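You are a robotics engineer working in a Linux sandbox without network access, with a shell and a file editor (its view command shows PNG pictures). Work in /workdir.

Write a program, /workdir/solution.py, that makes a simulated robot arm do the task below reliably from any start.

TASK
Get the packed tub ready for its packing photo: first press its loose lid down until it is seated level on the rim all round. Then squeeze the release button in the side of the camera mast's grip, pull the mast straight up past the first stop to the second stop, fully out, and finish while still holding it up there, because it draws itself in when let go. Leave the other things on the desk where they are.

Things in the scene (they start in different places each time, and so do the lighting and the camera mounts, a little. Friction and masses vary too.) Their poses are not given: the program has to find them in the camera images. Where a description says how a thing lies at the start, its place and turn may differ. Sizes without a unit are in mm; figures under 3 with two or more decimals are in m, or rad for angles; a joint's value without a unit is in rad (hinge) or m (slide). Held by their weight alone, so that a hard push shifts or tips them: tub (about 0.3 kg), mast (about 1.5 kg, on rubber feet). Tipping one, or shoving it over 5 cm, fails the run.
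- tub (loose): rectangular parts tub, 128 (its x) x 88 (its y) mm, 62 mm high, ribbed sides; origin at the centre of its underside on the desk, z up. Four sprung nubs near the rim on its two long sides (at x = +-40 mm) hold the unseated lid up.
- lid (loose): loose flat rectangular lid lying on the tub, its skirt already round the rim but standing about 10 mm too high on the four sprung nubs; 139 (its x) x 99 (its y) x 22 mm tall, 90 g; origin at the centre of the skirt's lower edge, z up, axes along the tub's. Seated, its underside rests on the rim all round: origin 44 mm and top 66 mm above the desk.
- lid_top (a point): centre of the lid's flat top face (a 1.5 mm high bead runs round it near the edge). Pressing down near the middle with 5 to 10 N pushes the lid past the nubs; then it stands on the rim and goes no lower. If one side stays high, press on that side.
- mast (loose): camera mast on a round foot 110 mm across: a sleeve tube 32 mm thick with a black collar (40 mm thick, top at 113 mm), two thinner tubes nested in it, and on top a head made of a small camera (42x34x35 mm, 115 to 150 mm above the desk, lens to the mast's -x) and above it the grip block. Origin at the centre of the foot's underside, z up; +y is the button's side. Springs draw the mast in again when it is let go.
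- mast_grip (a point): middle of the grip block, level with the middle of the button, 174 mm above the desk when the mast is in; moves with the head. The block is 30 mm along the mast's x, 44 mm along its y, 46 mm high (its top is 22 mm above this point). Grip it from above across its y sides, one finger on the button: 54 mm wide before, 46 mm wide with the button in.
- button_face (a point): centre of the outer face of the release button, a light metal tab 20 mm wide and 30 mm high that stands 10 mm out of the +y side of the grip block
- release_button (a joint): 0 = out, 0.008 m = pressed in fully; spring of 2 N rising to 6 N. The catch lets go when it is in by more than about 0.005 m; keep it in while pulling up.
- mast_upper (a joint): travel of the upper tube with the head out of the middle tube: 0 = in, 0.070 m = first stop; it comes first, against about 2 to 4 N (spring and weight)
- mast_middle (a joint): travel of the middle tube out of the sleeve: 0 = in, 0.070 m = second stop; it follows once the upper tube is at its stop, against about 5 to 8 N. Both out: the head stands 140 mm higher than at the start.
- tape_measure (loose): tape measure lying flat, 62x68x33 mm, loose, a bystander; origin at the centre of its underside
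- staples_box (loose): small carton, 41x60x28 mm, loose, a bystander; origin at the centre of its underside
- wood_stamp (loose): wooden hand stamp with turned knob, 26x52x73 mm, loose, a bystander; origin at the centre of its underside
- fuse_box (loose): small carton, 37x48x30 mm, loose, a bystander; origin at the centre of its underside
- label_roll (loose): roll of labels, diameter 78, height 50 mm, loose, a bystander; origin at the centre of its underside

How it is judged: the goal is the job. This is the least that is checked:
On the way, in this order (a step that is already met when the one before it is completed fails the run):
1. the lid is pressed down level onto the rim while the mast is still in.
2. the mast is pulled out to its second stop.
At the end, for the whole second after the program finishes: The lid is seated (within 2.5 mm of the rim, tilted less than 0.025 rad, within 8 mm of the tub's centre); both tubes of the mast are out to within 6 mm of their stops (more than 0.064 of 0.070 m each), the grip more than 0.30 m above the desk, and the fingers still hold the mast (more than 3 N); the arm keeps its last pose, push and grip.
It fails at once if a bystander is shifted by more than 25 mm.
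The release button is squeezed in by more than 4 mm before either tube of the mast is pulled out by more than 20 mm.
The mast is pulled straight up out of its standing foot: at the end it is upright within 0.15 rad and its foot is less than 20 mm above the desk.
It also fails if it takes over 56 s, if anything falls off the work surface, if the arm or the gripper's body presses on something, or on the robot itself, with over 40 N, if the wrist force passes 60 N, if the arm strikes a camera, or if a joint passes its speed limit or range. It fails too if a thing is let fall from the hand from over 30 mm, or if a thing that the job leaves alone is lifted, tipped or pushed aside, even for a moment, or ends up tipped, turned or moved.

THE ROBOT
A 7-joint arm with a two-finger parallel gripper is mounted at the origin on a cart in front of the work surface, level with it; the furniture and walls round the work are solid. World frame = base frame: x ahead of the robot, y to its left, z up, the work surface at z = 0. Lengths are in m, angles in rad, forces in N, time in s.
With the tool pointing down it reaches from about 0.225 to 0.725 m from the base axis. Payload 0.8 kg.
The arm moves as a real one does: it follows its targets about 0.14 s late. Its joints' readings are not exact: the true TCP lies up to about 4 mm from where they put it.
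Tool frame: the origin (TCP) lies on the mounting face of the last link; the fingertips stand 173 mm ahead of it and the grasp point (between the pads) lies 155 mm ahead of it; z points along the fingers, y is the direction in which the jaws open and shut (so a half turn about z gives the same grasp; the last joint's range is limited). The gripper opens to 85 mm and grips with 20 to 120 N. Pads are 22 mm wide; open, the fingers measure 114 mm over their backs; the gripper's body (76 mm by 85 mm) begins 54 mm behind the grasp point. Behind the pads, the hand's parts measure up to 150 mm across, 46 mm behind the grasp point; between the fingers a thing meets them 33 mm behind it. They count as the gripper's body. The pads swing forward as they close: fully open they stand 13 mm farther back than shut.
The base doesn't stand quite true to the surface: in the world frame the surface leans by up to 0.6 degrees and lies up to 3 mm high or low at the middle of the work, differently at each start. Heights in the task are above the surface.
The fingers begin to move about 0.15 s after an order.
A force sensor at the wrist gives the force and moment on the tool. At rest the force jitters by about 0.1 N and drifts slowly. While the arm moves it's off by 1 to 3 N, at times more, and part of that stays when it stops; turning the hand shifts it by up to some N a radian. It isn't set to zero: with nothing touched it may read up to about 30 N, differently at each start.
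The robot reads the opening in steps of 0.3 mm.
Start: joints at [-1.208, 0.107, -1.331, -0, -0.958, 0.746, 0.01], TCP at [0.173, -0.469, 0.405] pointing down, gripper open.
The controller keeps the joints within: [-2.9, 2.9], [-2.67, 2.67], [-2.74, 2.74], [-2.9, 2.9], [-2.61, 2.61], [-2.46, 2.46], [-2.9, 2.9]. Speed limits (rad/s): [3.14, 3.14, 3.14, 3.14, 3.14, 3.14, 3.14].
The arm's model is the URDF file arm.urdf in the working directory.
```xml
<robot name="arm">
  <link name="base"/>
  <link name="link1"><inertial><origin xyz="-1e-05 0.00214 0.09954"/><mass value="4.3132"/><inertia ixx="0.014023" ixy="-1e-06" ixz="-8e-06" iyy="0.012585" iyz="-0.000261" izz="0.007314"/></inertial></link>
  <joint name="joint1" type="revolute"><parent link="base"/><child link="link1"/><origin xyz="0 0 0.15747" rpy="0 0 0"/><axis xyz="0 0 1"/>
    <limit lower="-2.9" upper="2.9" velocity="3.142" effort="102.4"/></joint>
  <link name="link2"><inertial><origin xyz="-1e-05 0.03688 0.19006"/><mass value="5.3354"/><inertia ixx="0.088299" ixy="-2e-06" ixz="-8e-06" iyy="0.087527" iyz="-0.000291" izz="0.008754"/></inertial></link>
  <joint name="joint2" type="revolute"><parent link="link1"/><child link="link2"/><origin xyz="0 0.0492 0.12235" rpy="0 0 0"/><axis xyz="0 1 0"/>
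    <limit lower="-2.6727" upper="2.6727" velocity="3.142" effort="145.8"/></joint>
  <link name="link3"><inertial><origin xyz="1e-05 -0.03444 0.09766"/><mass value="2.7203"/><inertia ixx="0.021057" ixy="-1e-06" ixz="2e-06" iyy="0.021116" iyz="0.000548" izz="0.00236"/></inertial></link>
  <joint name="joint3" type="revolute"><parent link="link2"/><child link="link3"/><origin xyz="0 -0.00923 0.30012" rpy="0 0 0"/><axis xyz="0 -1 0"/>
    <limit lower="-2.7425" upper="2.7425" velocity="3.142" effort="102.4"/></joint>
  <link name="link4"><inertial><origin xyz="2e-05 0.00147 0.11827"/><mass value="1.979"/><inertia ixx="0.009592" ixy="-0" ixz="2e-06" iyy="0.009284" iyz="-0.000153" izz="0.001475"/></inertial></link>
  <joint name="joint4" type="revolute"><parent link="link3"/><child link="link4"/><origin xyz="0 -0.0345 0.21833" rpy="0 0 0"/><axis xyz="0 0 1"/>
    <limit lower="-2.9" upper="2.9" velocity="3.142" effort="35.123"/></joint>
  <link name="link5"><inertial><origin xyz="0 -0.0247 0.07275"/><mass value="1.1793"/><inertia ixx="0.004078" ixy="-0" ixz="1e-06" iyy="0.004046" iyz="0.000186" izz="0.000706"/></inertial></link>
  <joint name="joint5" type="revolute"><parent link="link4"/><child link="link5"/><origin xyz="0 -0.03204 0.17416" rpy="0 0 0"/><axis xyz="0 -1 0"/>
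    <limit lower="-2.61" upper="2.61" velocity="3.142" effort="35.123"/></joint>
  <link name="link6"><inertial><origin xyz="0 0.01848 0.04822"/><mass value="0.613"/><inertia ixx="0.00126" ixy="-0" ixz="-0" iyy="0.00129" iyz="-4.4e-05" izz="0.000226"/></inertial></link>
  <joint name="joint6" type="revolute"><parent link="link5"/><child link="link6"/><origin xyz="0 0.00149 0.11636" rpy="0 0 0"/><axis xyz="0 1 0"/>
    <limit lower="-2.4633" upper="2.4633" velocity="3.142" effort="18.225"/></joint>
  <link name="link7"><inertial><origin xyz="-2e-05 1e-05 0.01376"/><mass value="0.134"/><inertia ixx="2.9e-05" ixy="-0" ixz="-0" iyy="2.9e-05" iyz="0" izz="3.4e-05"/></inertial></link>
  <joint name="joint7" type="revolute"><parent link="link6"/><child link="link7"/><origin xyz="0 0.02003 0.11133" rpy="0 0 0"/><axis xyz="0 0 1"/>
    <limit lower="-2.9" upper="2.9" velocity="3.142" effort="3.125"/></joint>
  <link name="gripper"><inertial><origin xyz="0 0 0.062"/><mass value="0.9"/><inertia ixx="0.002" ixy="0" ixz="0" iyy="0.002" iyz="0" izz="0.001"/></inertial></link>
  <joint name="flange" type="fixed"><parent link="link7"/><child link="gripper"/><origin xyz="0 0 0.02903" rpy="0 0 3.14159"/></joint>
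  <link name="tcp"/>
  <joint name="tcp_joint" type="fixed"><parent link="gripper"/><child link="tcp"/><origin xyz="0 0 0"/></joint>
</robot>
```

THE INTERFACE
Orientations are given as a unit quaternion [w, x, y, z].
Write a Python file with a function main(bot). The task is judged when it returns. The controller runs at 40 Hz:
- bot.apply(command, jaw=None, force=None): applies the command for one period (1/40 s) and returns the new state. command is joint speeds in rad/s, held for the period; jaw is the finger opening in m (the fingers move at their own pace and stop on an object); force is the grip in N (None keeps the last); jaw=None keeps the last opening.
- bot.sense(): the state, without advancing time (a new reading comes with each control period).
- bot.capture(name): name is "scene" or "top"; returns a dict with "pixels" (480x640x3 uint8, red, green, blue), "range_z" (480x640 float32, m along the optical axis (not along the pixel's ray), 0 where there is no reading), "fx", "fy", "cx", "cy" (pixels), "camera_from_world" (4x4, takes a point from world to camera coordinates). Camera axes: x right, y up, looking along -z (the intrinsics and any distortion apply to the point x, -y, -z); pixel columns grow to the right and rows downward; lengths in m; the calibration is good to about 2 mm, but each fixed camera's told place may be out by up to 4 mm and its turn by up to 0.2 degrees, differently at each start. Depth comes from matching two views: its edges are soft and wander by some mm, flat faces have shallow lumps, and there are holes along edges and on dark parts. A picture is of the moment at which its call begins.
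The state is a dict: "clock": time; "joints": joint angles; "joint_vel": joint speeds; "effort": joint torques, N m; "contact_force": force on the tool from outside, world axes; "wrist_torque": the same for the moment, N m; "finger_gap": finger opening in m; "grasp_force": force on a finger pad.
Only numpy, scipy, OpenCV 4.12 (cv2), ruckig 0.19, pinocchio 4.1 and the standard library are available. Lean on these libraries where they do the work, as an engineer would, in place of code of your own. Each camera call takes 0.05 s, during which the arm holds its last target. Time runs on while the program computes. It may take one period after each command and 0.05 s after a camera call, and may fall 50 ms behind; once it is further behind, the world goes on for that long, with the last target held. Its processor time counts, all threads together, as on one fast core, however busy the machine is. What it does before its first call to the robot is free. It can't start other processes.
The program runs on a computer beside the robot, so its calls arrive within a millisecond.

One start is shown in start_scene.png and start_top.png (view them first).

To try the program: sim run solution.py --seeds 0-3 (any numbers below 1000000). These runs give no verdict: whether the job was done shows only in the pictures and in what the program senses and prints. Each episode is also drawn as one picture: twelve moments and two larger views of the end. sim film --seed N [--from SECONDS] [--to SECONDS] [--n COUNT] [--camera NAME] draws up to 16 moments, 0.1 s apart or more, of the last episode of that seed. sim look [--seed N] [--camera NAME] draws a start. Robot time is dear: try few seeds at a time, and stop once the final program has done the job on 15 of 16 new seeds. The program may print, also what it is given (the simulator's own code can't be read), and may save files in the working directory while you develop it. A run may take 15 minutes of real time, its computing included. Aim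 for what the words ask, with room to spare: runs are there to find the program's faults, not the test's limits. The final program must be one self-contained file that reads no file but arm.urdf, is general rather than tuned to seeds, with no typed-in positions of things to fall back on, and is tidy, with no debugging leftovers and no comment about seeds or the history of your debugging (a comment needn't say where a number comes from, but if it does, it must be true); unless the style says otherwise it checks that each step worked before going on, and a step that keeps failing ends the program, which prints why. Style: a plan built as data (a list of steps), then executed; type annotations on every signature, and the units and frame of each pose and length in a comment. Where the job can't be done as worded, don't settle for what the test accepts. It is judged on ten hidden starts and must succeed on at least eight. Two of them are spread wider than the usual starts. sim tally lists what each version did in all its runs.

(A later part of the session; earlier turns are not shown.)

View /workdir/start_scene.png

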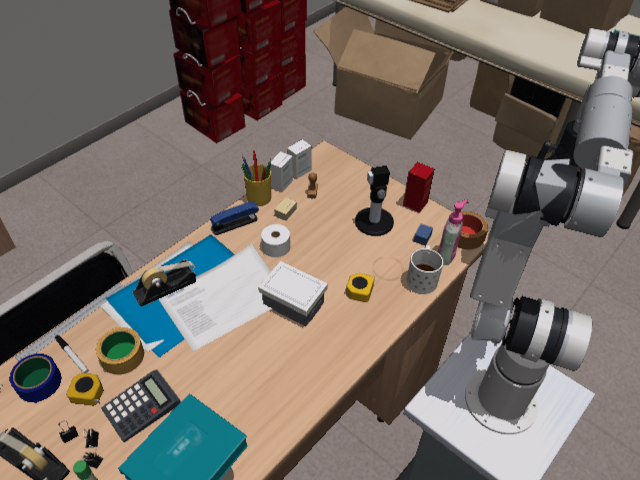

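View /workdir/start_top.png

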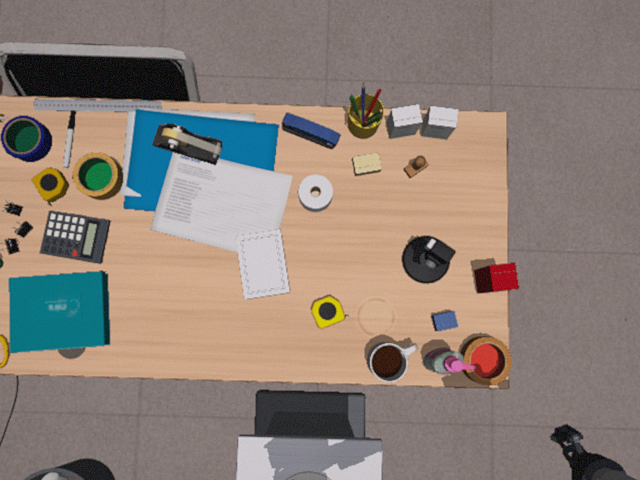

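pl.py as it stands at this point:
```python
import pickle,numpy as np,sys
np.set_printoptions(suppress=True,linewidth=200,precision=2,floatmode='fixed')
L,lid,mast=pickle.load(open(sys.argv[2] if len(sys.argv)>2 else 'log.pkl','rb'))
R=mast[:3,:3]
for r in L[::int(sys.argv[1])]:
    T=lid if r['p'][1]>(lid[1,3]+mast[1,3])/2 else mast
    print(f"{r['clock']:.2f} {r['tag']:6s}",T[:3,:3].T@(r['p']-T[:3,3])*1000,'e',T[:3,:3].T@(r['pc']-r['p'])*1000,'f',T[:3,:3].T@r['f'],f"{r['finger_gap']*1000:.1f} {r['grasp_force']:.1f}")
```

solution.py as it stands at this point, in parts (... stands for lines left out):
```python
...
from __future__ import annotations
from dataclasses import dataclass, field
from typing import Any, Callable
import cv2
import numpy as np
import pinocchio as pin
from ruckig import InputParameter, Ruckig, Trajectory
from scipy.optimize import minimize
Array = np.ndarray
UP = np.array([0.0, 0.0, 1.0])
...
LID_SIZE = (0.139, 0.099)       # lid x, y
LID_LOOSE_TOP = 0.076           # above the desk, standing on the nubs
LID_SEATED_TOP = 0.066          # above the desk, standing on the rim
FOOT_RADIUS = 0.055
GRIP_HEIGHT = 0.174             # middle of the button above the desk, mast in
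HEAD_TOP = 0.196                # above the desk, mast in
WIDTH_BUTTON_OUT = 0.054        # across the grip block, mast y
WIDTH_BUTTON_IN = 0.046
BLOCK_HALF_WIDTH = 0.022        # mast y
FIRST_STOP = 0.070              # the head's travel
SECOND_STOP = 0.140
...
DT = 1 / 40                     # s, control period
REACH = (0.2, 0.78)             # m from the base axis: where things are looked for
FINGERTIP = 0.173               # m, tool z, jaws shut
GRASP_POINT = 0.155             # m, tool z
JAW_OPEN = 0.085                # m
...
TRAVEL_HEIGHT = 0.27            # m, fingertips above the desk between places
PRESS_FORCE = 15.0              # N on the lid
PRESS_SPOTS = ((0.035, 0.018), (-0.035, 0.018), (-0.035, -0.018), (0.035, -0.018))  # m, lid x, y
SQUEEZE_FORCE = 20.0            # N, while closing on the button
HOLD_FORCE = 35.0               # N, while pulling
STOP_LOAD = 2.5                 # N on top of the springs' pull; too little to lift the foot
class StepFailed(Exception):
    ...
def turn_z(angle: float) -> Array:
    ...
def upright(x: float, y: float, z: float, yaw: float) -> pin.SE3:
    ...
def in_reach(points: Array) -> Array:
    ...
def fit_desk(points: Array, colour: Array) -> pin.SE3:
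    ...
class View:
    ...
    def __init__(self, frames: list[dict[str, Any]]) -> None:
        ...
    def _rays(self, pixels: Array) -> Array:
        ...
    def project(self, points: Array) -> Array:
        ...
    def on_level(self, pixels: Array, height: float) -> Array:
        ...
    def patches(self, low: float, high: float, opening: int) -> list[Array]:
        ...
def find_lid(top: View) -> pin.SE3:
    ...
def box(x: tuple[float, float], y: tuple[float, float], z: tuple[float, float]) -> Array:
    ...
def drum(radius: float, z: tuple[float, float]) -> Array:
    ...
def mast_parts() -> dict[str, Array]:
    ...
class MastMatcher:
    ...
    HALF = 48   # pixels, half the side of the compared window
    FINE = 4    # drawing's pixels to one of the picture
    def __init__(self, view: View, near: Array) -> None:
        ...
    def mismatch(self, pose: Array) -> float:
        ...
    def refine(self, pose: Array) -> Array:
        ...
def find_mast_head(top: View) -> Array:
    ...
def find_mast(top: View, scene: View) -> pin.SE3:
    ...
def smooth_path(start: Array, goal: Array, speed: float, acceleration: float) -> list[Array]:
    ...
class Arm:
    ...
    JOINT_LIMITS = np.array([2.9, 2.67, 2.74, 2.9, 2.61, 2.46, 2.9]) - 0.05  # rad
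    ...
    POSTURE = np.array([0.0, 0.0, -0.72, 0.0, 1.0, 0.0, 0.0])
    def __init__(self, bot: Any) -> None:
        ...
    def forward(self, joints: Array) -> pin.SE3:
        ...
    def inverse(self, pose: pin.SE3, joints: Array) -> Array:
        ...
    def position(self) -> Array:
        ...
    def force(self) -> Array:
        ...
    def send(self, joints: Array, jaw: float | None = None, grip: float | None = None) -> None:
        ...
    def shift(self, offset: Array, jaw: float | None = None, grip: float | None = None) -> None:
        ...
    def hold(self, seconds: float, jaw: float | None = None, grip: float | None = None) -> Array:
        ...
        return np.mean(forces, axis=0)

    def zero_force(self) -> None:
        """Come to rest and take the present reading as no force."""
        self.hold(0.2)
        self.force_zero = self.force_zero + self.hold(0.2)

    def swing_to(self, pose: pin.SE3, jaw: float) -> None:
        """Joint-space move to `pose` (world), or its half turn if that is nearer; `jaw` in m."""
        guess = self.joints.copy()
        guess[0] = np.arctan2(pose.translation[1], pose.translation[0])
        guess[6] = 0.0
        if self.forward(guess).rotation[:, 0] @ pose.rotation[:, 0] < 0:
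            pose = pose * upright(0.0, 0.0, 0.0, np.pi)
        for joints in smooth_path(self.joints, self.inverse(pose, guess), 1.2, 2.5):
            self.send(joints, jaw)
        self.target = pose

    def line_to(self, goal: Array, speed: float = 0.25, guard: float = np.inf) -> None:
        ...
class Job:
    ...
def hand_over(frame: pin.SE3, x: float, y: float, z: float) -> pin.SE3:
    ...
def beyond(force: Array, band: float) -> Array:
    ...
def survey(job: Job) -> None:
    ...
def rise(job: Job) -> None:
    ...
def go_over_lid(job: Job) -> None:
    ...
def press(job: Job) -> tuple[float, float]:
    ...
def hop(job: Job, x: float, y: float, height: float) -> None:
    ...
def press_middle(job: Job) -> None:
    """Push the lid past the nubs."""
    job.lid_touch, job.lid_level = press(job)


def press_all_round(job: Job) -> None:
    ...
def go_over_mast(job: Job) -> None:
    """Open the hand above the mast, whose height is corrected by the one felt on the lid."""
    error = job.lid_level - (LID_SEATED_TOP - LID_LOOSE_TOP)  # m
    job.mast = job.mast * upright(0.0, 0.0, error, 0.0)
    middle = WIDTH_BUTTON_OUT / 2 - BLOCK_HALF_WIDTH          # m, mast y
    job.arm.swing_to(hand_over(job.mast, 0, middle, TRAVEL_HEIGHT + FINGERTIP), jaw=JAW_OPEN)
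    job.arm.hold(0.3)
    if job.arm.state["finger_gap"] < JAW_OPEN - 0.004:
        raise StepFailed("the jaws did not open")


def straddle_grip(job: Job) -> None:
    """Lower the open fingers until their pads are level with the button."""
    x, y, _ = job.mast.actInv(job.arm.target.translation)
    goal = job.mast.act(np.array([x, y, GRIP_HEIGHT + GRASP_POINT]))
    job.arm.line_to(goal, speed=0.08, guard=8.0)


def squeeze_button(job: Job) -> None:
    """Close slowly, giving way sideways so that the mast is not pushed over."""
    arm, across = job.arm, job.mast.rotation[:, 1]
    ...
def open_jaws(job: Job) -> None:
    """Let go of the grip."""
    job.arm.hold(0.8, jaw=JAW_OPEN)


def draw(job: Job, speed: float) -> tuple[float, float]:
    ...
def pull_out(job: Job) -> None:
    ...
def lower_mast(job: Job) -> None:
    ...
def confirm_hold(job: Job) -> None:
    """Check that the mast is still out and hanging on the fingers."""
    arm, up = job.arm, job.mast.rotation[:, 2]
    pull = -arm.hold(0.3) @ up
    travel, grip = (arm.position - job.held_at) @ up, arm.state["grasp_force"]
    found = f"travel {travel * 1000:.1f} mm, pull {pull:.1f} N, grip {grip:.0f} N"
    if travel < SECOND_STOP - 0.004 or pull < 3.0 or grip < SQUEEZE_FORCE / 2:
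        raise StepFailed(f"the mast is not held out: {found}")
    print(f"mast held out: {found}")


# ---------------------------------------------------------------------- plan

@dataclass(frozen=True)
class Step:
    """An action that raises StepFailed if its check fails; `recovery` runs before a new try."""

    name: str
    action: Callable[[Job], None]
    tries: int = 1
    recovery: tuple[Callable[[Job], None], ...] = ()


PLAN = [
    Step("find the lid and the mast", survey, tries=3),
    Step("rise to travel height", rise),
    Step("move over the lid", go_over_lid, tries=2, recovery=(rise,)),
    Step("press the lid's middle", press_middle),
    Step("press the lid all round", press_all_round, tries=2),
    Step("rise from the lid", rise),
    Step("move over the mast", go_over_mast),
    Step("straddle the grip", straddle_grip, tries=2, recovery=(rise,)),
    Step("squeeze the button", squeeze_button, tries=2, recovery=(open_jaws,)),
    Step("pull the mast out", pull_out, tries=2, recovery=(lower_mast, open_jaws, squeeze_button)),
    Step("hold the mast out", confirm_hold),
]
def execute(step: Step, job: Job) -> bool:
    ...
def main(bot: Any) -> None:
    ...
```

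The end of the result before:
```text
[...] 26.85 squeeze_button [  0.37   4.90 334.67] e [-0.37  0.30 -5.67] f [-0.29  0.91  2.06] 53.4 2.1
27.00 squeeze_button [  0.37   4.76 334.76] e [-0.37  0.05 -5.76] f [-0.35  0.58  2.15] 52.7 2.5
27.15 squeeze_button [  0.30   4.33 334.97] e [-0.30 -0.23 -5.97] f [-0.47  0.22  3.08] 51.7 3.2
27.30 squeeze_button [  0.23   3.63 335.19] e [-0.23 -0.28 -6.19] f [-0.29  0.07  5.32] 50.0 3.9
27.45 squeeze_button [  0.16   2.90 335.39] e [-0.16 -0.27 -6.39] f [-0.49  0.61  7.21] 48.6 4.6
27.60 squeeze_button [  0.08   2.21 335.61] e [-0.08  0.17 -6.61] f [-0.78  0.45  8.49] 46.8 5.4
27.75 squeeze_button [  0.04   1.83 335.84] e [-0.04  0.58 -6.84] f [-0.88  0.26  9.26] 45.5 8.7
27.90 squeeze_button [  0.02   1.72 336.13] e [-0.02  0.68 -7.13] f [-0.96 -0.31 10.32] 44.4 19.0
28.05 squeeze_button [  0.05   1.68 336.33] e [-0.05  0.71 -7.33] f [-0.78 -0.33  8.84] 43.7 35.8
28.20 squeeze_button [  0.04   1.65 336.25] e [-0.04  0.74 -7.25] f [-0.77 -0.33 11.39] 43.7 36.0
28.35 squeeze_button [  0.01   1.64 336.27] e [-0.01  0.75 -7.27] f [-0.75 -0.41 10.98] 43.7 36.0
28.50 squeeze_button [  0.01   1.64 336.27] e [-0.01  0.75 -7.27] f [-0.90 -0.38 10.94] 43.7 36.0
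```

```bash
cd /workdir; python3 pl.py 8 logs/570_253.pkl | cut -c1-130 | awk '$1<19.6'; python3 pl.py 1 logs/570_253.pkl | cut -c1-130 | awk '$1>8.6 && $1<10.3'
```

```text
1.17 rise   [-162.81 -421.14  396.55] e [ 0.04 -0.06  0.37] f [-4.65 -0.74 -3.47] 85.4 0.0
1.37 rise   [-162.21 -421.46  400.52] e [-0.52  0.25  7.21] f [-3.27 -2.16 -4.59] 85.4 0.0
1.57 rise   [-161.97 -421.57  426.44] e [-0.64  0.33  9.72] f [-4.47 -0.86 -2.21] 85.4 0.0
1.77 rise   [-162.18 -421.47  450.54] e [-0.39  0.21 -5.13] f [-4.56  0.17 -1.03] 85.4 0.0
1.97 go_over_lid [-162.08 -421.52  454.25] e [ 3.58  5.55 -9.18] f [-4.78 -0.82 -3.85] 82.9 0.0
2.17 go_over_lid [-151.79 -404.72  455.64] e [ 15.35  31.17 -11.12] f [-4.47 -0.73 -4.73] 55.5 0.0
2.37 go_over_lid [-124.41 -344.80  454.75] e [ 18.50  63.18 -10.77] f [-2.54 -0.63 -3.15] 24.3 0.0
2.57 go_over_lid [ -97.79 -239.38  454.09] e [  4.05  76.95 -10.55] f [-4.22 -0.79 -2.39] 0.0 0.0
2.77 go_over_lid [ -95.85 -119.06  453.68] e [-14.43  76.09 -10.46] f [-2.11  0.33 -1.28] 0.0 0.0
2.97 go_over_lid [-122.70   -1.14  453.40] e [-32.14  70.58 -10.39] f [-3.37 -2.09 -1.15] 0.0 0.0
3.17 go_over_lid [-176.88  107.20  453.22] e [-48.14  61.12 -10.33] f [-4.20 -0.95 -3.68] 0.0 0.0
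3.37 go_over_lid [-122.80  154.38  378.06] e [ 40.45 -63.73 -10.32] f [ 5.64 -4.08 -4.15] 0.0 0.0
3.57 go_over_lid [-60.97  62.83 378.10] e [ 34.48 -36.85 -10.54] f [ 3.80 -0.79 -1.36] 0.0 0.0
3.77 go_over_lid [-14.26  13.99 378.05] e [ 13.00 -12.14 -10.86] f [ 5.51 -2.51 -2.86] 0.0 0.0
3.97 go_over_lid [ -1.01   0.75 377.66] e [  1.01  -0.75 -11.09] f [ 4.03 -1.93 -2.96] 0.0 0.0
4.17 go_over_lid [ -2.10  -0.70 375.55] e [  2.10   0.70 -28.06] f [ 4.04 -0.96 -2.37] 0.0 0.0
4.37 go_over_lid [ -2.38  -1.34 342.91] e [  2.38   1.34 -42.58] f [ 1.67 -2.22 -3.15] 0.0 0.0
4.57 go_over_lid [ -3.01  -2.44 293.55] e [  3.01   2.44 -43.21] f [ 5.14 -1.25 -3.77] 0.0 0.0
4.77 go_over_lid [ -3.59  -3.46 243.54] e [  3.59   3.46 -37.47] f [ 6.14 -2.24 -3.95] 0.0 0.0
4.97 go_over_lid [ -3.38  -3.43 208.32] e [  3.38   3.43 -15.26] f [ 3.04 -0.14 -3.84] 0.0 0.0
5.17 press_middle [ -3.64  -3.77 204.18] e [  3.64   3.77 -11.18] f [ 3.86 -1.42 -2.55] 0.0 0.0
5.37 press_middle [ -3.25  -3.29 203.35] e [  3.25   3.29 -10.35] f [ 4.17 -1.29 -2.91] 0.0 0.0
5.57 press_middle [ -3.15  -3.21 202.91] e [  3.15   3.21 -12.16] f [-0.02 -0.09 -0.00] 0.0 0.0
5.77 press_middle [ -3.08  -3.10 199.66] e [  3.08   3.10 -11.90] f [-0.17  0.80 -0.28] 0.0 0.0
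5.97 press_middle [ -3.12  -3.18 196.54] e [  3.12   3.18 -11.76] f [-0.17  0.21 -0.16] 0.0 0.0
6.17 press_middle [ -3.15  -3.24 193.52] e [  3.16   3.24 -11.71] f [-0.01  0.04  0.12] 0.0 0.0
6.37 press_middle [ -3.18  -3.29 190.53] e [  3.18   3.29 -11.70] f [0.01 0.24 0.08] 0.0 0.0
6.57 press_middle [ -3.21  -3.34 187.52] e [  3.21   3.34 -11.68] f [0.10 0.04 0.15] 0.0 0.0
6.77 press_middle [ -3.24  -3.38 184.52] e [  3.24   3.39 -11.66] f [ 0.17 -0.34 -0.09] 0.0 0.0
6.97 press_middle [ -3.27  -3.43 181.50] e [  3.27   3.43 -11.63] f [-0.93 -0.18 -0.15] 0.0 0.0
7.17 press_middle [ -3.20  -3.57 178.52] e [  3.20   3.57 -11.63] f [ 0.48 -0.12 -0.05] 0.0 0.0
7.37 press_middle [ -3.22  -3.64 175.52] e [  3.22   3.64 -11.63] f [ 0.08 -0.42 -0.74] 0.0 0.0
7.57 press_middle [ -3.28  -3.69 173.23] e [  3.28   3.69 -12.20] f [0.57 0.56 3.03] 0.0 1.4
7.77 press_middle [ -3.70  -4.46 171.87] e [  3.70   4.46 -12.76] f [0.49 0.32 6.08] -0.0 2.9
7.97 press_middle [ -3.89  -4.91 168.99] e [  3.89   4.91 -12.09] f [-0.06 -1.84  6.19] -0.0 3.5
8.17 press_middle [ -3.91  -4.88 168.62] e [  3.91   4.88 -13.23] f [-0.03 -0.59  9.54] -0.0 4.8
8.37 press_middle [ -3.95  -4.42 166.76] e [  3.95   4.42 -12.53] f [-0.86  0.62  6.55] -0.0 3.0
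8.57 press_middle [ -3.51  -3.73 163.98] e [  3.51   3.73 -11.74] f [-0.48  1.07  9.94] 0.0 5.5
8.77 press_middle [ -3.48  -3.74 163.92] e [  3.48   3.74 -12.73] f [ 0.73  1.59 12.02] 0.0 6.1
8.97 press_all_round [ -3.52  -3.70 163.91] e [  3.52   3.70 -11.95] f [ 1.19  1.80 13.81] 0.0 7.0
9.17 press_all_round [ -3.11  -3.28 164.18] e [3.11 3.28 1.42] f [-1.95 -0.65 -0.25] 0.0 0.0
9.37 press_all_round [ -2.80  -2.98 176.08] e [ 2.82  2.99 -6.15] f [ 0.23 -0.25 -0.33] 0.0 0.0
9.57 press_all_round [ -2.33  -2.67 179.19] e [11.67  7.47 -9.26] f [-0.65  0.05 -0.55] 0.0 0.0
9.77 press_all_round [ 14.67   5.67 179.81] e [16.03 10.12 -9.88] f [-0.41  0.24 -0.27] 0.0 0.0
9.97 press_all_round [ 30.22  13.03 180.16] e [  4.78   4.97 -10.22] f [ 0.66 -0.12  0.24] 0.0 0.0
10.17 press_all_round [ 31.66  14.10 179.37] e [ 3.34  3.90 -9.44] f [-0.11 -0.10  0.23] 0.0 0.0
10.37 press_all_round [ 31.75  14.22 179.27] e [ 3.25  3.78 -9.71] f [ 0.12 -0.06 -0.31] 0.0 0.0
10.57 press_all_round [ 31.71  14.14 178.71] e [  3.29   3.86 -12.15] f [-0.17 -0.37 -0.08] 0.0 0.0
10.77 press_all_round [ 31.74  14.32 175.11] e [  3.26   3.68 -11.51] f [ 0.14  0.25 -0.48] 0.0 0.0
10.97 press_all_round [ 31.71  14.22 171.82] e [  3.29   3.78 -11.23] f [-0.20 -0.26  0.03] 0.0 0.0
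11.17 press_all_round [ 31.69  14.15 168.73] e [  3.31   3.85 -11.11] f [ 0.43 -0.26 -0.07] 0.0 0.0
11.37 press_all_round [ 31.70  14.05 165.72] e [  3.30   3.95 -11.09] f [ 0.07  0.08 -0.03] 0.0 0.0
11.57 press_all_round [ 31.57  13.91 164.02] e [  3.43   4.09 -12.06] f [0.82 1.04 4.37] 0.0 2.0
11.77 press_all_round [ 31.58  13.92 163.89] e [  3.42   4.08 -13.07] f [ 1.72  2.33 12.72] 0.0 6.4
11.97 press_all_round [ 31.58  13.93 163.88] e [  3.42   4.07 -11.25] f [ 2.19  2.64 14.45] 0.0 7.3
12.17 press_all_round [ 32.31  14.90 164.77] e [2.69 3.10 2.26] f [ 0.92 -0.88 -0.87] 0.0 0.0
12.37 press_all_round [ 31.86  14.34 177.36] e [ 3.01  3.66 -7.43] f [0.08 0.02 0.88] 0.0 0.0
12.57 press_all_round [ 30.03  14.25 179.24] e [-9.90  3.75 -9.31] f [ 1.69  1.02 -0.51] 0.0 0.0
12.77 press_all_round [  3.36  14.12 179.67] e [-19.97   3.88  -9.74] f [ 0.06 -0.06 -1.12] 0.0 0.0
12.97 press_all_round [-29.90  15.23 178.98] e [-4.74  2.77 -9.05] f [-0.75 -0.04 -0.76] 0.0 0.0
13.17 press_all_round [-37.92  15.07 179.43] e [ 2.92  2.93 -9.49] f [ 0.17 -0.10  0.25] 0.0 0.0
13.37 press_all_round [-38.19  14.78 179.85] e [ 3.19  3.22 -9.91] f [ 0.36 -0.07 -0.27] 0.0 0.0
13.57 press_all_round [-38.26  14.68 179.83] e [  3.26   3.32 -11.76] f [0.04 0.18 0.37] 0.0 0.0
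13.77 press_all_round [-38.91  14.33 177.53] e [  3.91   3.67 -12.44] f [ 0.13 -0.08  0.12] 0.0 0.0
13.97 press_all_round [-39.28  14.07 174.91] e [  4.28   3.93 -12.79] f [-0.69 -0.54 -0.09] 0.0 0.0
14.17 press_all_round [-38.78  14.46 171.09] e [  3.78   3.54 -11.91] f [0.01 0.60 0.04] 0.0 0.0
14.37 press_all_round [-38.69  14.51 168.01] e [  3.69   3.49 -11.81] f [-0.16  0.29 -0.49] 0.0 0.0
14.57 press_all_round [-38.67  14.50 164.96] e [  3.67   3.50 -11.72] f [-0.62  0.42  0.22] 0.0 0.0
14.77 press_all_round [-38.79  14.40 164.01] e [  3.79   3.60 -13.12] f [1.04 1.26 7.86] 0.0 3.7
14.97 press_all_round [-38.80  14.41 163.94] e [  3.80   3.59 -13.92] f [ 1.77  2.14 12.96] 0.0 6.2
15.17 press_all_round [-38.79  14.40 163.95] e [  3.79   3.60 -10.71] f [ 2.09  2.45 13.83] 0.0 6.7
15.37 press_all_round [-37.44  15.82 165.56] e [2.44 2.18 2.45] f [ 1.01  0.52 -1.28] 0.0 0.0
15.57 press_all_round [-38.51  14.75 178.55] e [ 3.51  2.83 -8.61] f [-0.14 -0.15  0.39] 0.0 0.0
15.77 press_all_round [-39.04  11.39 180.28] e [  4.04  -9.72 -10.35] f [-0.66  2.07  0.75] 0.0 0.0
15.97 press_all_round [-38.42 -10.25 180.02] e [  3.42  -6.70 -10.08] f [-1.55 -0.11 -0.41] 0.0 0.0
16.17 press_all_round [-37.87 -20.74 179.69] e [ 2.87  2.74 -9.76] f [-0.32 -0.02 -0.02] 0.0 0.0
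16.37 press_all_round [-38.18 -21.21 180.18] e [  3.18   3.21 -10.25] f [-0.50 -0.00  0.02] 0.0 0.0
16.57 press_all_round [-38.20 -21.25 180.18] e [  3.20   3.25 -11.37] f [-0.09  0.04  0.02] 0.0 0.0
16.77 press_all_round [-38.50 -21.61 178.41] e [  3.50   3.61 -12.56] f [ 0.39 -0.08  0.07] 0.0 0.0
16.97 press_all_round [-39.02 -22.24 176.13] e [  4.02   4.24 -13.26] f [ 0.14 -0.14  0.16] 0.0 0.0
17.17 press_all_round [-38.42 -21.79 172.25] e [  3.42   3.79 -12.37] f [-0.39  0.71  0.16] 0.0 0.0
17.37 press_all_round [-38.43 -21.64 169.11] e [  3.43   3.64 -12.18] f [0.60 0.05 0.08] 0.0 0.0
17.57 press_all_round [-38.40 -21.60 166.04] e [  3.40   3.60 -12.10] f [-0.26  0.02  0.16] 0.0 0.0
17.77 press_all_round [-38.51 -21.72 164.03] e [  3.51   3.72 -12.93] f [0.05 0.82 5.94] 0.0 3.1
17.97 press_all_round [-38.52 -21.74 163.98] e [  3.52   3.74 -14.29] f [ 1.88  2.06 11.07] 0.0 5.5
18.17 press_all_round [-38.51 -21.74 163.94] e [  3.51   3.74 -14.74] f [ 2.35  2.63 13.58] 0.0 6.7
18.37 press_all_round [-38.51 -21.71 163.97] e [ 3.51  3.71 -5.70] f [ 1.48  1.62 10.52] 0.0 5.3
18.57 press_all_round [-36.98 -19.95 170.41] e [ 1.98  1.95 -0.64] f [1.20 0.75 0.27] 0.0 0.0
18.77 press_all_round [-38.02 -21.08 179.23] e [ 4.97  3.08 -9.29] f [0.53 0.08 0.54] 0.0 0.0
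18.97 press_all_round [-30.10 -21.71 181.09] e [ 23.22   3.71 -11.16] f [-0.06 -0.10  1.03] 0.0 0.0
19.17 press_all_round [  4.44 -22.07 180.55] e [ 23.00   4.07 -10.61] f [ 1.44 -1.02  1.53] 0.0 0.0
19.37 press_all_round [ 29.17 -22.38 180.57] e [  5.83   4.38 -10.63] f [ 0.76  0.46 -0.14] 0.0 0.0
19.57 press_all_round [ 31.47 -21.71 179.70] e [ 3.53  3.71 -9.77] f [ 0.15 -0.01 -0.03] 0.0 0.0
8.62 press_middle [ -3.56  -3.70 163.98] e [  3.56   3.70 -12.09] f [0.47 0.92 9.20] 0.0 4.6
8.64 press_middle [ -3.52  -3.73 163.97] e [  3.52   3.73 -12.23] f [ 0.13  1.04 10.22] 0.0 5.2
8.67 press_middle [ -3.49  -3.73 163.98] e [  3.49   3.73 -12.36] f [0.22 1.38 9.21] 0.0 4.6
8.69 press_middle [ -3.52  -3.72 163.94] e [  3.52   3.72 -12.46] f [ 0.56  1.17 10.84] 0.0 5.5
8.72 press_middle [ -3.55  -3.71 163.94] e [  3.55   3.71 -12.56] f [ 0.95  1.05 11.40] 0.0 5.8
8.74 press_middle [ -3.53  -3.71 163.95] e [  3.53   3.71 -12.67] f [ 0.92  1.25 11.49] 0.0 5.8
8.77 press_middle [ -3.48  -3.74 163.92] e [  3.48   3.74 -12.73] f [ 0.73  1.59 12.02] 0.0 6.1
8.79 press_middle [ -3.53  -3.74 163.95] e [  3.53   3.74 -12.83] f [ 0.83  1.75 12.55] 0.0 6.3
8.82 press_middle [ -3.53  -3.70 163.93] e [  3.53   3.70 -12.87] f [ 1.06  1.57 12.74] 0.0 6.5
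8.84 press_middle [ -3.55  -3.71 163.93] e [  3.55   3.71 -12.93] f [ 1.20  1.68 13.24] 0.0 6.7
8.87 press_middle [ -3.52  -3.73 163.93] e [  3.52   3.73 -12.98] f [ 0.96  1.79 13.49] 0.0 6.8
8.89 press_all_round [ -3.51  -3.73 163.94] e [  3.51   3.73 -12.96] f [ 1.04  2.01 13.56] 0.0 6.8
8.92 press_all_round [ -3.51  -3.72 163.91] e [  3.51   3.72 -12.83] f [ 1.03  2.07 13.82] 0.0 6.9
8.94 press_all_round [ -3.53  -3.71 163.92] e [  3.53   3.71 -12.54] f [ 1.24  1.89 13.94] 0.0 7.1
8.97 press_all_round [ -3.52  -3.70 163.91] e [  3.52   3.70 -11.95] f [ 1.19  1.80 13.81] 0.0 7.0
8.99 press_all_round [ -3.52  -3.73 163.94] e [  3.52   3.73 -11.03] f [ 1.01  2.06 13.92] 0.0 7.0
9.02 press_all_round [ -3.51  -3.72 163.93] e [ 3.51  3.72 -9.67] f [ 1.06  2.02 13.76] 0.0 7.0
9.04 press_all_round [ -3.53  -3.71 163.92] e [ 3.53  3.71 -8.00] f [ 1.22  2.06 13.87] 0.0 7.0
9.07 press_all_round [ -3.53  -3.72 163.93] e [ 3.53  3.72 -6.14] f [ 1.00  1.66 12.99] 0.0 6.5
9.09 press_all_round [ -3.50  -3.69 163.96] e [ 3.50  3.69 -4.16] f [ 0.26  0.86 10.24] 0.0 5.2
9.12 press_all_round [ -3.48  -3.65 164.01] e [ 3.48  3.65 -2.19] f [-0.74  0.21  6.27] 0.0 3.2
9.14 press_all_round [ -3.42  -3.61 164.07] e [ 3.42  3.61 -0.28] f [-1.63 -0.69  2.20] 0.0 1.2
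9.17 press_all_round [ -3.11  -3.28 164.18] e [3.11 3.28 1.42] f [-1.95 -0.65 -0.25] 0.0 0.0
9.19 press_all_round [ -2.31  -2.45 164.44] e [2.31 2.45 2.72] f [-1.00  0.63  0.44] 0.0 0.0
9.22 press_all_round [ -1.50  -1.59 165.10] e [1.50 1.59 3.27] f [-0.47  1.96 -0.11] 0.0 0.0
9.24 press_all_round [ -1.06  -1.15 166.32] e [1.06 1.15 2.86] f [ 0.82  1.57 -0.67] 0.0 0.0
9.27 press_all_round [ -1.18  -1.15 168.03] e [1.18 1.15 1.62] f [ 0.73  1.52 -1.10] 0.0 0.0
9.29 press_all_round [ -1.58  -1.50 170.12] e [ 1.58  1.50 -0.25] f [ 0.20 -0.06 -0.75] 0.0 0.0
9.32 press_all_round [ -2.08  -2.00 172.31] e [ 2.08  2.00 -2.38] f [ 0.35 -0.82 -0.22] 0.0 0.0
9.34 press_all_round [ -2.51  -2.53 174.36] e [ 2.51  2.53 -4.42] f [-0.01 -1.47  0.00] 0.0 0.0
9.37 press_all_round [ -2.80  -2.98 176.08] e [ 2.82  2.99 -6.15] f [ 0.23 -0.25 -0.33] 0.0 0.0
9.39 press_all_round [ -2.93  -3.25 177.29] e [ 3.04  3.30 -7.36] f [-0.23 -0.78 -0.39] 0.0 0.0
9.42 press_all_round [ -2.96  -3.35 177.98] e [ 3.33  3.54 -8.05] f [-0.23 -0.60  0.57] 0.0 0.0
9.44 press_all_round [ -2.94  -3.28 178.34] e [ 3.83  3.73 -8.40] f [ 0.19 -0.48  0.66] 0.0 0.0
9.47 press_all_round [ -2.87  -3.06 178.35] e [ 4.61  3.96 -8.42] f [-0.14 -0.12 -0.54] 0.0 0.0
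9.49 press_all_round [ -2.78  -2.87 178.32] e [ 5.78  4.41 -8.39] f [-0.05 -0.19 -0.75] 0.0 0.0
9.52 press_all_round [ -2.69  -2.76 178.39] e [ 7.42  5.20 -8.45] f [ 0.04  0.14 -0.84] 0.0 0.0
9.54 press_all_round [ -2.62  -2.76 178.69] e [ 9.50  6.30 -8.76] f [-0.21 -0.00 -1.15] 0.0 0.0
9.57 press_all_round [ -2.33  -2.67 179.19] e [11.67  7.47 -9.26] f [-0.65  0.05 -0.55] 0.0 0.0
9.59 press_all_round [ -1.60  -2.37 179.76] e [13.64  8.57 -9.82] f [-0.58 -0.48  0.15] 0.0 0.0
9.62 press_all_round [ -0.37  -1.80 180.19] e [ 15.27   9.46 -10.26] f [-0.44 -0.05  0.11] 0.0 0.0
9.64 press_all_round [  1.37  -1.01 180.45] e [ 16.47  10.18 -10.51] f [-1.46 -1.04 -0.38] 0.0 0.0
9.67 press_all_round [  3.58   0.03 180.45] e [ 17.18  10.65 -10.51] f [-1.64 -0.45 -0.96] 0.0 0.0
9.69 press_all_round [  6.12   1.31 180.34] e [ 17.47  10.82 -10.40] f [-0.83  0.17 -0.48] 0.0 0.0
9.72 press_all_round [  8.90   2.72 180.14] e [ 17.35  10.78 -10.21] f [-0.59  0.28 -0.86] 0.0 0.0
9.74 press_all_round [ 11.80   4.22 179.91] e [16.85 10.51 -9.98] f [ 1.46 -0.44 -0.89] 0.0 0.0
9.77 press_all_round [ 14.67   5.67 179.81] e [16.03 10.12 -9.88] f [-0.41  0.24 -0.27] 0.0 0.0
9.79 press_all_round [ 17.49   7.05 179.80] e [14.84  9.57 -9.87] f [ 0.20  0.94 -0.19] 0.0 0.0
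9.82 press_all_round [ 20.21   8.31 179.86] e [13.28  8.91 -9.92] f [-0.26  1.00 -0.12] 0.0 0.0
9.84 press_all_round [ 22.69   9.45 179.96] e [ 11.57   8.17 -10.03] f [0.50 1.10 0.59] 0.0 0.0
9.87 press_all_round [ 24.89  10.46 180.07] e [  9.81   7.39 -10.14] f [ 0.44 -0.03  1.04] 0.0 0.0
9.89 press_all_round [ 26.76  11.33 180.15] e [  8.16   6.63 -10.21] f [1.30 1.55 0.12] 0.0 0.0
9.92 press_all_round [ 28.28  12.03 180.19] e [  6.71   5.97 -10.25] f [1.46 1.11 0.30] 0.0 0.0
9.94 press_all_round [ 29.42  12.61 180.18] e [  5.58   5.39 -10.25] f [0.70 0.38 0.95] 0.0 0.0
9.97 press_all_round [ 30.22  13.03 180.16] e [  4.78   4.97 -10.22] f [ 0.66 -0.12  0.24] 0.0 0.0
9.99 press_all_round [ 30.77  13.35 180.04] e [  4.23   4.65 -10.11] f [ 0.22 -0.00 -0.22] 0.0 0.0
10.02 press_all_round [ 31.12  13.55 179.97] e [  3.88   4.45 -10.03] f [0.15 0.18 0.01] 0.0 0.0
10.04 press_all_round [ 31.34  13.70 179.86] e [ 3.66  4.30 -9.93] f [ 0.35 -0.19  0.12] 0.0 0.0
10.07 press_all_round [ 31.47  13.81 179.77] e [ 3.53  4.19 -9.84] f [-0.01 -0.03  0.23] 0.0 0.0
10.09 press_all_round [ 31.56  13.93 179.64] e [ 3.44  4.07 -9.70] f [-0.33 -0.29  0.40] 0.0 0.0
10.12 press_all_round [ 31.59  13.98 179.56] e [ 3.41  4.02 -9.63] f [-0.19 -0.30  0.23] 0.0 0.0
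10.14 press_all_round [ 31.63  14.05 179.45] e [ 3.37  3.95 -9.52] f [-0.11 -0.36  0.15] 0.0 0.0
10.17 press_all_round [ 31.66  14.10 179.37] e [ 3.34  3.90 -9.44] f [-0.11 -0.10  0.23] 0.0 0.0
10.19 press_all_round [ 31.69  14.15 179.31] e [ 3.31  3.85 -9.37] f [-0.15 -0.10 -0.06] 0.0 0.0
10.22 press_all_round [ 31.72  14.17 179.29] e [ 3.28  3.83 -9.36] f [-0.27 -0.03 -0.09] 0.0 0.0
10.24 press_all_round [ 31.75  14.18 179.30] e [ 3.25  3.82 -9.37] f [-0.12 -0.10  0.14] 0.0 0.0
10.27 press_all_round [ 31.76  14.17 179.30] e [ 3.24  3.83 -9.37] f [-0.26 -0.12  0.24] 0.0 0.0
10.29 press_all_round [ 31.74  14.17 179.33] e [ 3.26  3.83 -9.39] f [-0.26 -0.07  0.17] 0.0 0.0
```

```bash
cd /workdir; python3 - <<'E'
s=open('solution.py').read()
def rep(a,b):
    global s
    assert s.count(a)==1,a
    s=s.replace(a,b)
rep('''        for joints in smooth_path(self.joints, self.inverse(pose, guess), 1.2, 2.5):
            self.send(joints, jaw)
        self.target = pose
''','''        goal = self.inverse(pose, guess)
        self.run_joints(goal, jaw)
        # Commands are speeds, so their sum can be offset from the joints: measure it at rest.
        self.hold(0.5)
        self.joints = np.array(self.state["joints"])
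        self.run_joints(goal, jaw)
        self.target = pose
''')
rep('''    def swing_to(''','''    def run_joints(self, goal: Array, jaw: float) -> None:
        """Move the joints to `goal` (rad) with the jaws going to `jaw` (m)."""
        for joints in smooth_path(self.joints, goal, 1.2, 2.5):
            self.send(joints, jaw)

    def swing_to(''')
rep('''jaw=JAW_OPEN)
    job.arm.hold(0.3)
''','''jaw=JAW_OPEN)
''')
rep('''    job.arm.line_to(goal, speed=0.08, guard=8.0)
''','''    job.arm.line_to(goal, speed=0.08, guard=8.0)
    job.arm.hold(0.3)
    miss = np.linalg.norm(job.arm.position - goal)
    if miss > 0.006:
        raise StepFailed(f"the hand is {miss * 1000:.0f} mm from the grip")
''')
rep('''    Step("move over the mast", go_over_mast),
    Step("straddle the grip", straddle_grip, tries=2, recovery=(rise,)),''','''    Step("move over the mast", go_over_mast, tries=2),
    Step("straddle the grip", straddle_grip, tries=2, recovery=(rise, go_over_mast)),''')
rep('''    """Open the hand above the mast, whose height is corrected by the one felt on the lid."""
    error = job.lid_level - (LID_SEATED_TOP - LID_LOOSE_TOP)  # m
    job.mast = job.mast * upright(0.0, 0.0, error, 0.0)
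    middle = WIDTH_BUTTON_OUT / 2 - BLOCK_HALF_WIDTH          # m, mast y
''','''    """Open the hand above the mast."""
    middle = WIDTH_BUTTON_OUT / 2 - BLOCK_HALF_WIDTH  # m, mast y
''')
rep('''    goal = job.mast.act(np.array([x, y, GRIP_HEIGHT + GRASP_POINT]))''','''    # The seated lid, as felt, tells how far the camera has the desk's height wrong.
    desk = job.lid_level + LID_LOOSE_TOP - LID_SEATED_TOP  # m, mast z
    goal = job.mast.act(np.array([x, y, desk + GRIP_HEIGHT + GRASP_POINT]))''')
rep('''    """Push the lid past the nubs."""''','''    """Push the lid past the nubs; `press` checks that it was met and ended on something firm."""''')
open('solution.py','w').write(s)
E
cat solution.py harness.py > dev.py; sim run dev.py --seeds 11-12; python3 pl.py 10 logs/570_253.pkl | cut -c1-130 | awk '$1>3.5 && $1<7 || $1>21 && $1<29'
```

```text
seed 11: ran (39.32 s, 0.67 s of it while the program computed)
  peaks (forces smoothed over 0.04 s; joint_speed as a share of its limit): {'wrist_N': 14.67, 'joint_speed': 0.38}
  printed:
    lid seated: sunk 9.3 mm, tilt 0.001 rad, give 0.6 mm
    mast held out: travel 140.8 mm, pull 12.4 N, grip 37 N
    done
    TAG 570_253 lid [0.446 0.252 0.071] level -9.1 held [  0.6   8.4 332.7] side [array([2.9, 2.3, 8. ]), array([ 2.8,  2.5, 12.3])] gap 0.044069 end [1.000e-01 8.000e-01 1.408e+02] [ -0.1  -0.1 -12.2]
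seed 12: ran (37.53 s, 0.53 s of it while the program computed)
  peaks (forces smoothed over 0.04 s; joint_speed as a share of its limit): {'wrist_N': 14.47, 'joint_speed': 0.38}
  printed:
    lid seated: sunk 9.4 mm, tilt 0.005 rad, give 0.3 mm
    mast held out: travel 140.7 mm, pull 8.1 N, grip 38 N
    done
    TAG 531_031 lid [0.495 0.205 0.073] level -7.0 held [ -0.4   0.6 333.9] side [array([ 0.7,  0.8, 10.4]), array([ 2.9,  2.3, 12.1])] gap 0.043722 end [  1.5  -0.2 139.9] [-0.6 -1.5 -7. ]
seed 11 drawn, picture: /workdir/pics/film_22_11.png
seed 12 drawn, picture: /workdir/pics/film_22_12.png
2 run
3.59 go_over_lid [-33.98  33.20 378.13] e [ 24.65 -23.66 -10.73] f [ 4.71 -1.12 -1.90] 0.0 0.0
3.84 go_over_lid [ -1.47   1.62 377.81] e [  1.47  -1.62 -10.81] f [ 3.74 -1.78 -3.46] 0.0 0.0
4.09 go_over_lid [ -1.22   0.34 377.51] e [  1.22  -0.34 -10.51] f [ 3.87 -0.97 -2.92] 0.0 0.0
4.34 go_over_lid [ -1.04   0.03 377.47] e [-0.02  0.03 -0.04] f [ 3.99 -1.21 -2.99] 0.0 0.0
4.59 go_over_lid [ -0.87  -0.76 374.08] e [ 0.87  0.77 -7.07] f [ 4.06 -1.57 -2.35] 0.0 0.0
4.84 go_over_lid [ -0.11  -0.72 366.31] e [  0.11   0.72 -10.50] f [ 3.79 -1.43 -2.26] 0.0 0.0
5.09 go_over_lid [  0.00  -0.94 331.55] e [ -0.00   0.94 -31.22] f [ 6.56 -0.64 -2.03] 0.0 0.0
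5.34 go_over_lid [  0.16  -1.21 269.77] e [ -0.16   1.21 -31.92] f [ 4.62 -2.21 -2.42] 0.0 0.0
5.59 go_over_lid [  0.65  -0.97 210.94] e [ -0.65   0.97 -15.33] f [ 4.69 -0.02 -3.57] 0.0 0.0
5.84 press_middle [  0.61  -1.08 193.60] e [-0.61  1.08 -0.60] f [ 3.93 -1.08 -2.84] 0.0 0.0
6.09 press_middle [  0.38  -0.77 193.47] e [-0.38  0.77 -0.47] f [ 3.88 -1.16 -2.57] 0.0 0.0
6.34 press_middle [  0.29  -0.60 192.51] e [-0.29  0.60 -2.49] f [-0.30  0.23 -0.15] 0.0 0.0
6.59 press_middle [  0.40  -0.41 188.24] e [-0.40  0.41 -1.96] f [ 0.29 -0.70  0.21] 0.0 0.0
6.84 press_middle [  0.43  -0.44 184.42] e [-0.43  0.44 -1.87] f [ 0.37 -0.40 -0.32] 0.0 0.0
21.09 go_over_mast [-11.37  18.18 440.49] e [ 10.65 -12.46   2.56] f [ 1.29 -1.23  0.07] 85.0 0.0
21.34 go_over_mast [ -0.67   7.00 441.92] e [ 0.67 -2.00  1.08] f [-0.06 -0.20  0.32] 85.0 0.0
21.59 go_over_mast [ -0.48   6.96 442.44] e [ 0.48 -1.96  0.56] f [-0.09 -0.22  0.14] 85.0 0.0
21.84 go_over_mast [ -0.22   6.07 442.65] e [ 0.22 -1.05  0.33] f [-0.49 -0.44  0.45] 85.0 0.0
22.09 straddle_grip [  0.51   4.45 443.42] e [-0.51  0.55 -9.19] f [-0.72 -0.09  0.32] 85.0 0.0
22.34 straddle_grip [ -0.05   4.22 425.96] e [  0.05   0.78 -11.72] f [-1.00  0.23 -0.56] 85.0 0.0
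22.59 straddle_grip [  0.10   4.16 405.38] e [ -0.10   0.84 -11.14] f [-0.45 -0.43 -0.08] 85.0 0.0
22.84 straddle_grip [  0.24   4.20 385.11] e [ -0.24   0.80 -10.87] f [ 1.02 -0.03  0.14] 85.0 0.0
23.09 straddle_grip [  0.31   4.06 364.98] e [ -0.31   0.94 -10.75] f [0.41 0.06 0.57] 85.0 0.0
23.34 straddle_grip [  0.31   4.13 344.98] e [ -0.31   0.87 -10.51] f [-0.50  1.07  0.94] 85.0 0.0
23.59 straddle_grip [  0.04   4.07 330.50] e [-0.04  0.93 -0.59] f [-0.35  0.26 -0.51] 85.0 0.0
23.84 squeeze_button [  0.28   4.04 330.49] e [-0.28  0.96 -0.57] f [-0.56 -0.10  0.01] 85.0 0.0
24.09 squeeze_button [  0.23   4.06 330.55] e [-0.23  0.94 -0.63] f [-0.38 -0.01  0.06] 85.0 0.0
24.34 squeeze_button [  0.24   4.06 330.61] e [-0.24  0.94 -0.69] f [-0.18 -0.06 -0.02] 85.0 0.0
24.59 squeeze_button [  0.27   4.07 330.67] e [-0.27  0.93 -0.76] f [-0.22  0.04  0.40] 78.4 0.0
24.84 squeeze_button [  0.29   4.40 330.86] e [-0.29  0.58 -0.95] f [-0.45  0.37  0.96] 70.8 0.6
25.09 squeeze_button [  0.25   5.06 331.23] e [-0.25  1.12 -1.31] f [-0.21  2.03  1.63] 67.7 1.1
25.34 squeeze_button [  0.07   6.02 330.31] e [-0.07  1.50 -0.39] f [0.52 1.19 1.49] 67.0 1.0
25.59 squeeze_button [  0.03   6.77 329.87] e [-0.03  1.46  0.05] f [0.41 1.23 1.03] 66.3 0.8
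25.84 squeeze_button [  0.08   7.63 330.19] e [-0.08  1.60 -0.27] f [0.11 0.93 1.19] 64.9 0.6
26.09 squeeze_button [  0.11   8.37 330.42] e [-0.11  1.27 -0.51] f [-0.33  0.94  1.27] 63.5 0.5
26.34 squeeze_button [  0.14   9.15 330.68] e [-0.14  0.99 -0.76] f [-0.29  0.96  1.59] 61.8 0.7
26.59 squeeze_button [  0.20   9.85 330.88] e [-0.20  1.08 -0.96] f [-0.77  1.52  2.09] 59.7 1.0
26.84 squeeze_button [  0.30  10.52 330.56] e [-0.30  1.42 -0.64] f [-0.52  1.27  1.60] 58.6 0.8
27.09 squeeze_button [  0.32  11.22 330.41] e [-0.32  1.41 -0.50] f [0.07 0.97 1.23] 57.6 0.6
27.34 squeeze_button [  0.30  11.97 330.62] e [-0.30  1.23 -0.70] f [-0.25  1.08  1.19] 56.2 0.7
27.59 squeeze_button [  0.30  12.52 330.80] e [-0.30  1.06 -0.89] f [0.06 0.35 1.66] 54.5 1.7
27.84 squeeze_button [  0.38  12.03 331.16] e [-0.38  0.17 -1.25] f [-0.54 -1.21  3.38] 52.4 3.3
28.09 squeeze_button [  0.65  10.80 331.52] e [-0.65 -0.01 -1.60] f [-1.83 -0.63  5.41] 50.3 4.4
28.34 squeeze_button [  0.62   9.61 331.89] e [-0.62 -0.20 -1.97] f [-2.06 -0.23  5.81] 48.2 5.2
28.59 squeeze_button [  0.62   8.67 332.34] e [-0.62  0.58 -2.43] f [-2.80 -0.79  6.99] 45.5 12.6
28.84 squeeze_button [  0.62   8.51 332.54] e [-0.62  0.37 -2.62] f [-2.61 -0.71  7.26] 44.8 19.4
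```

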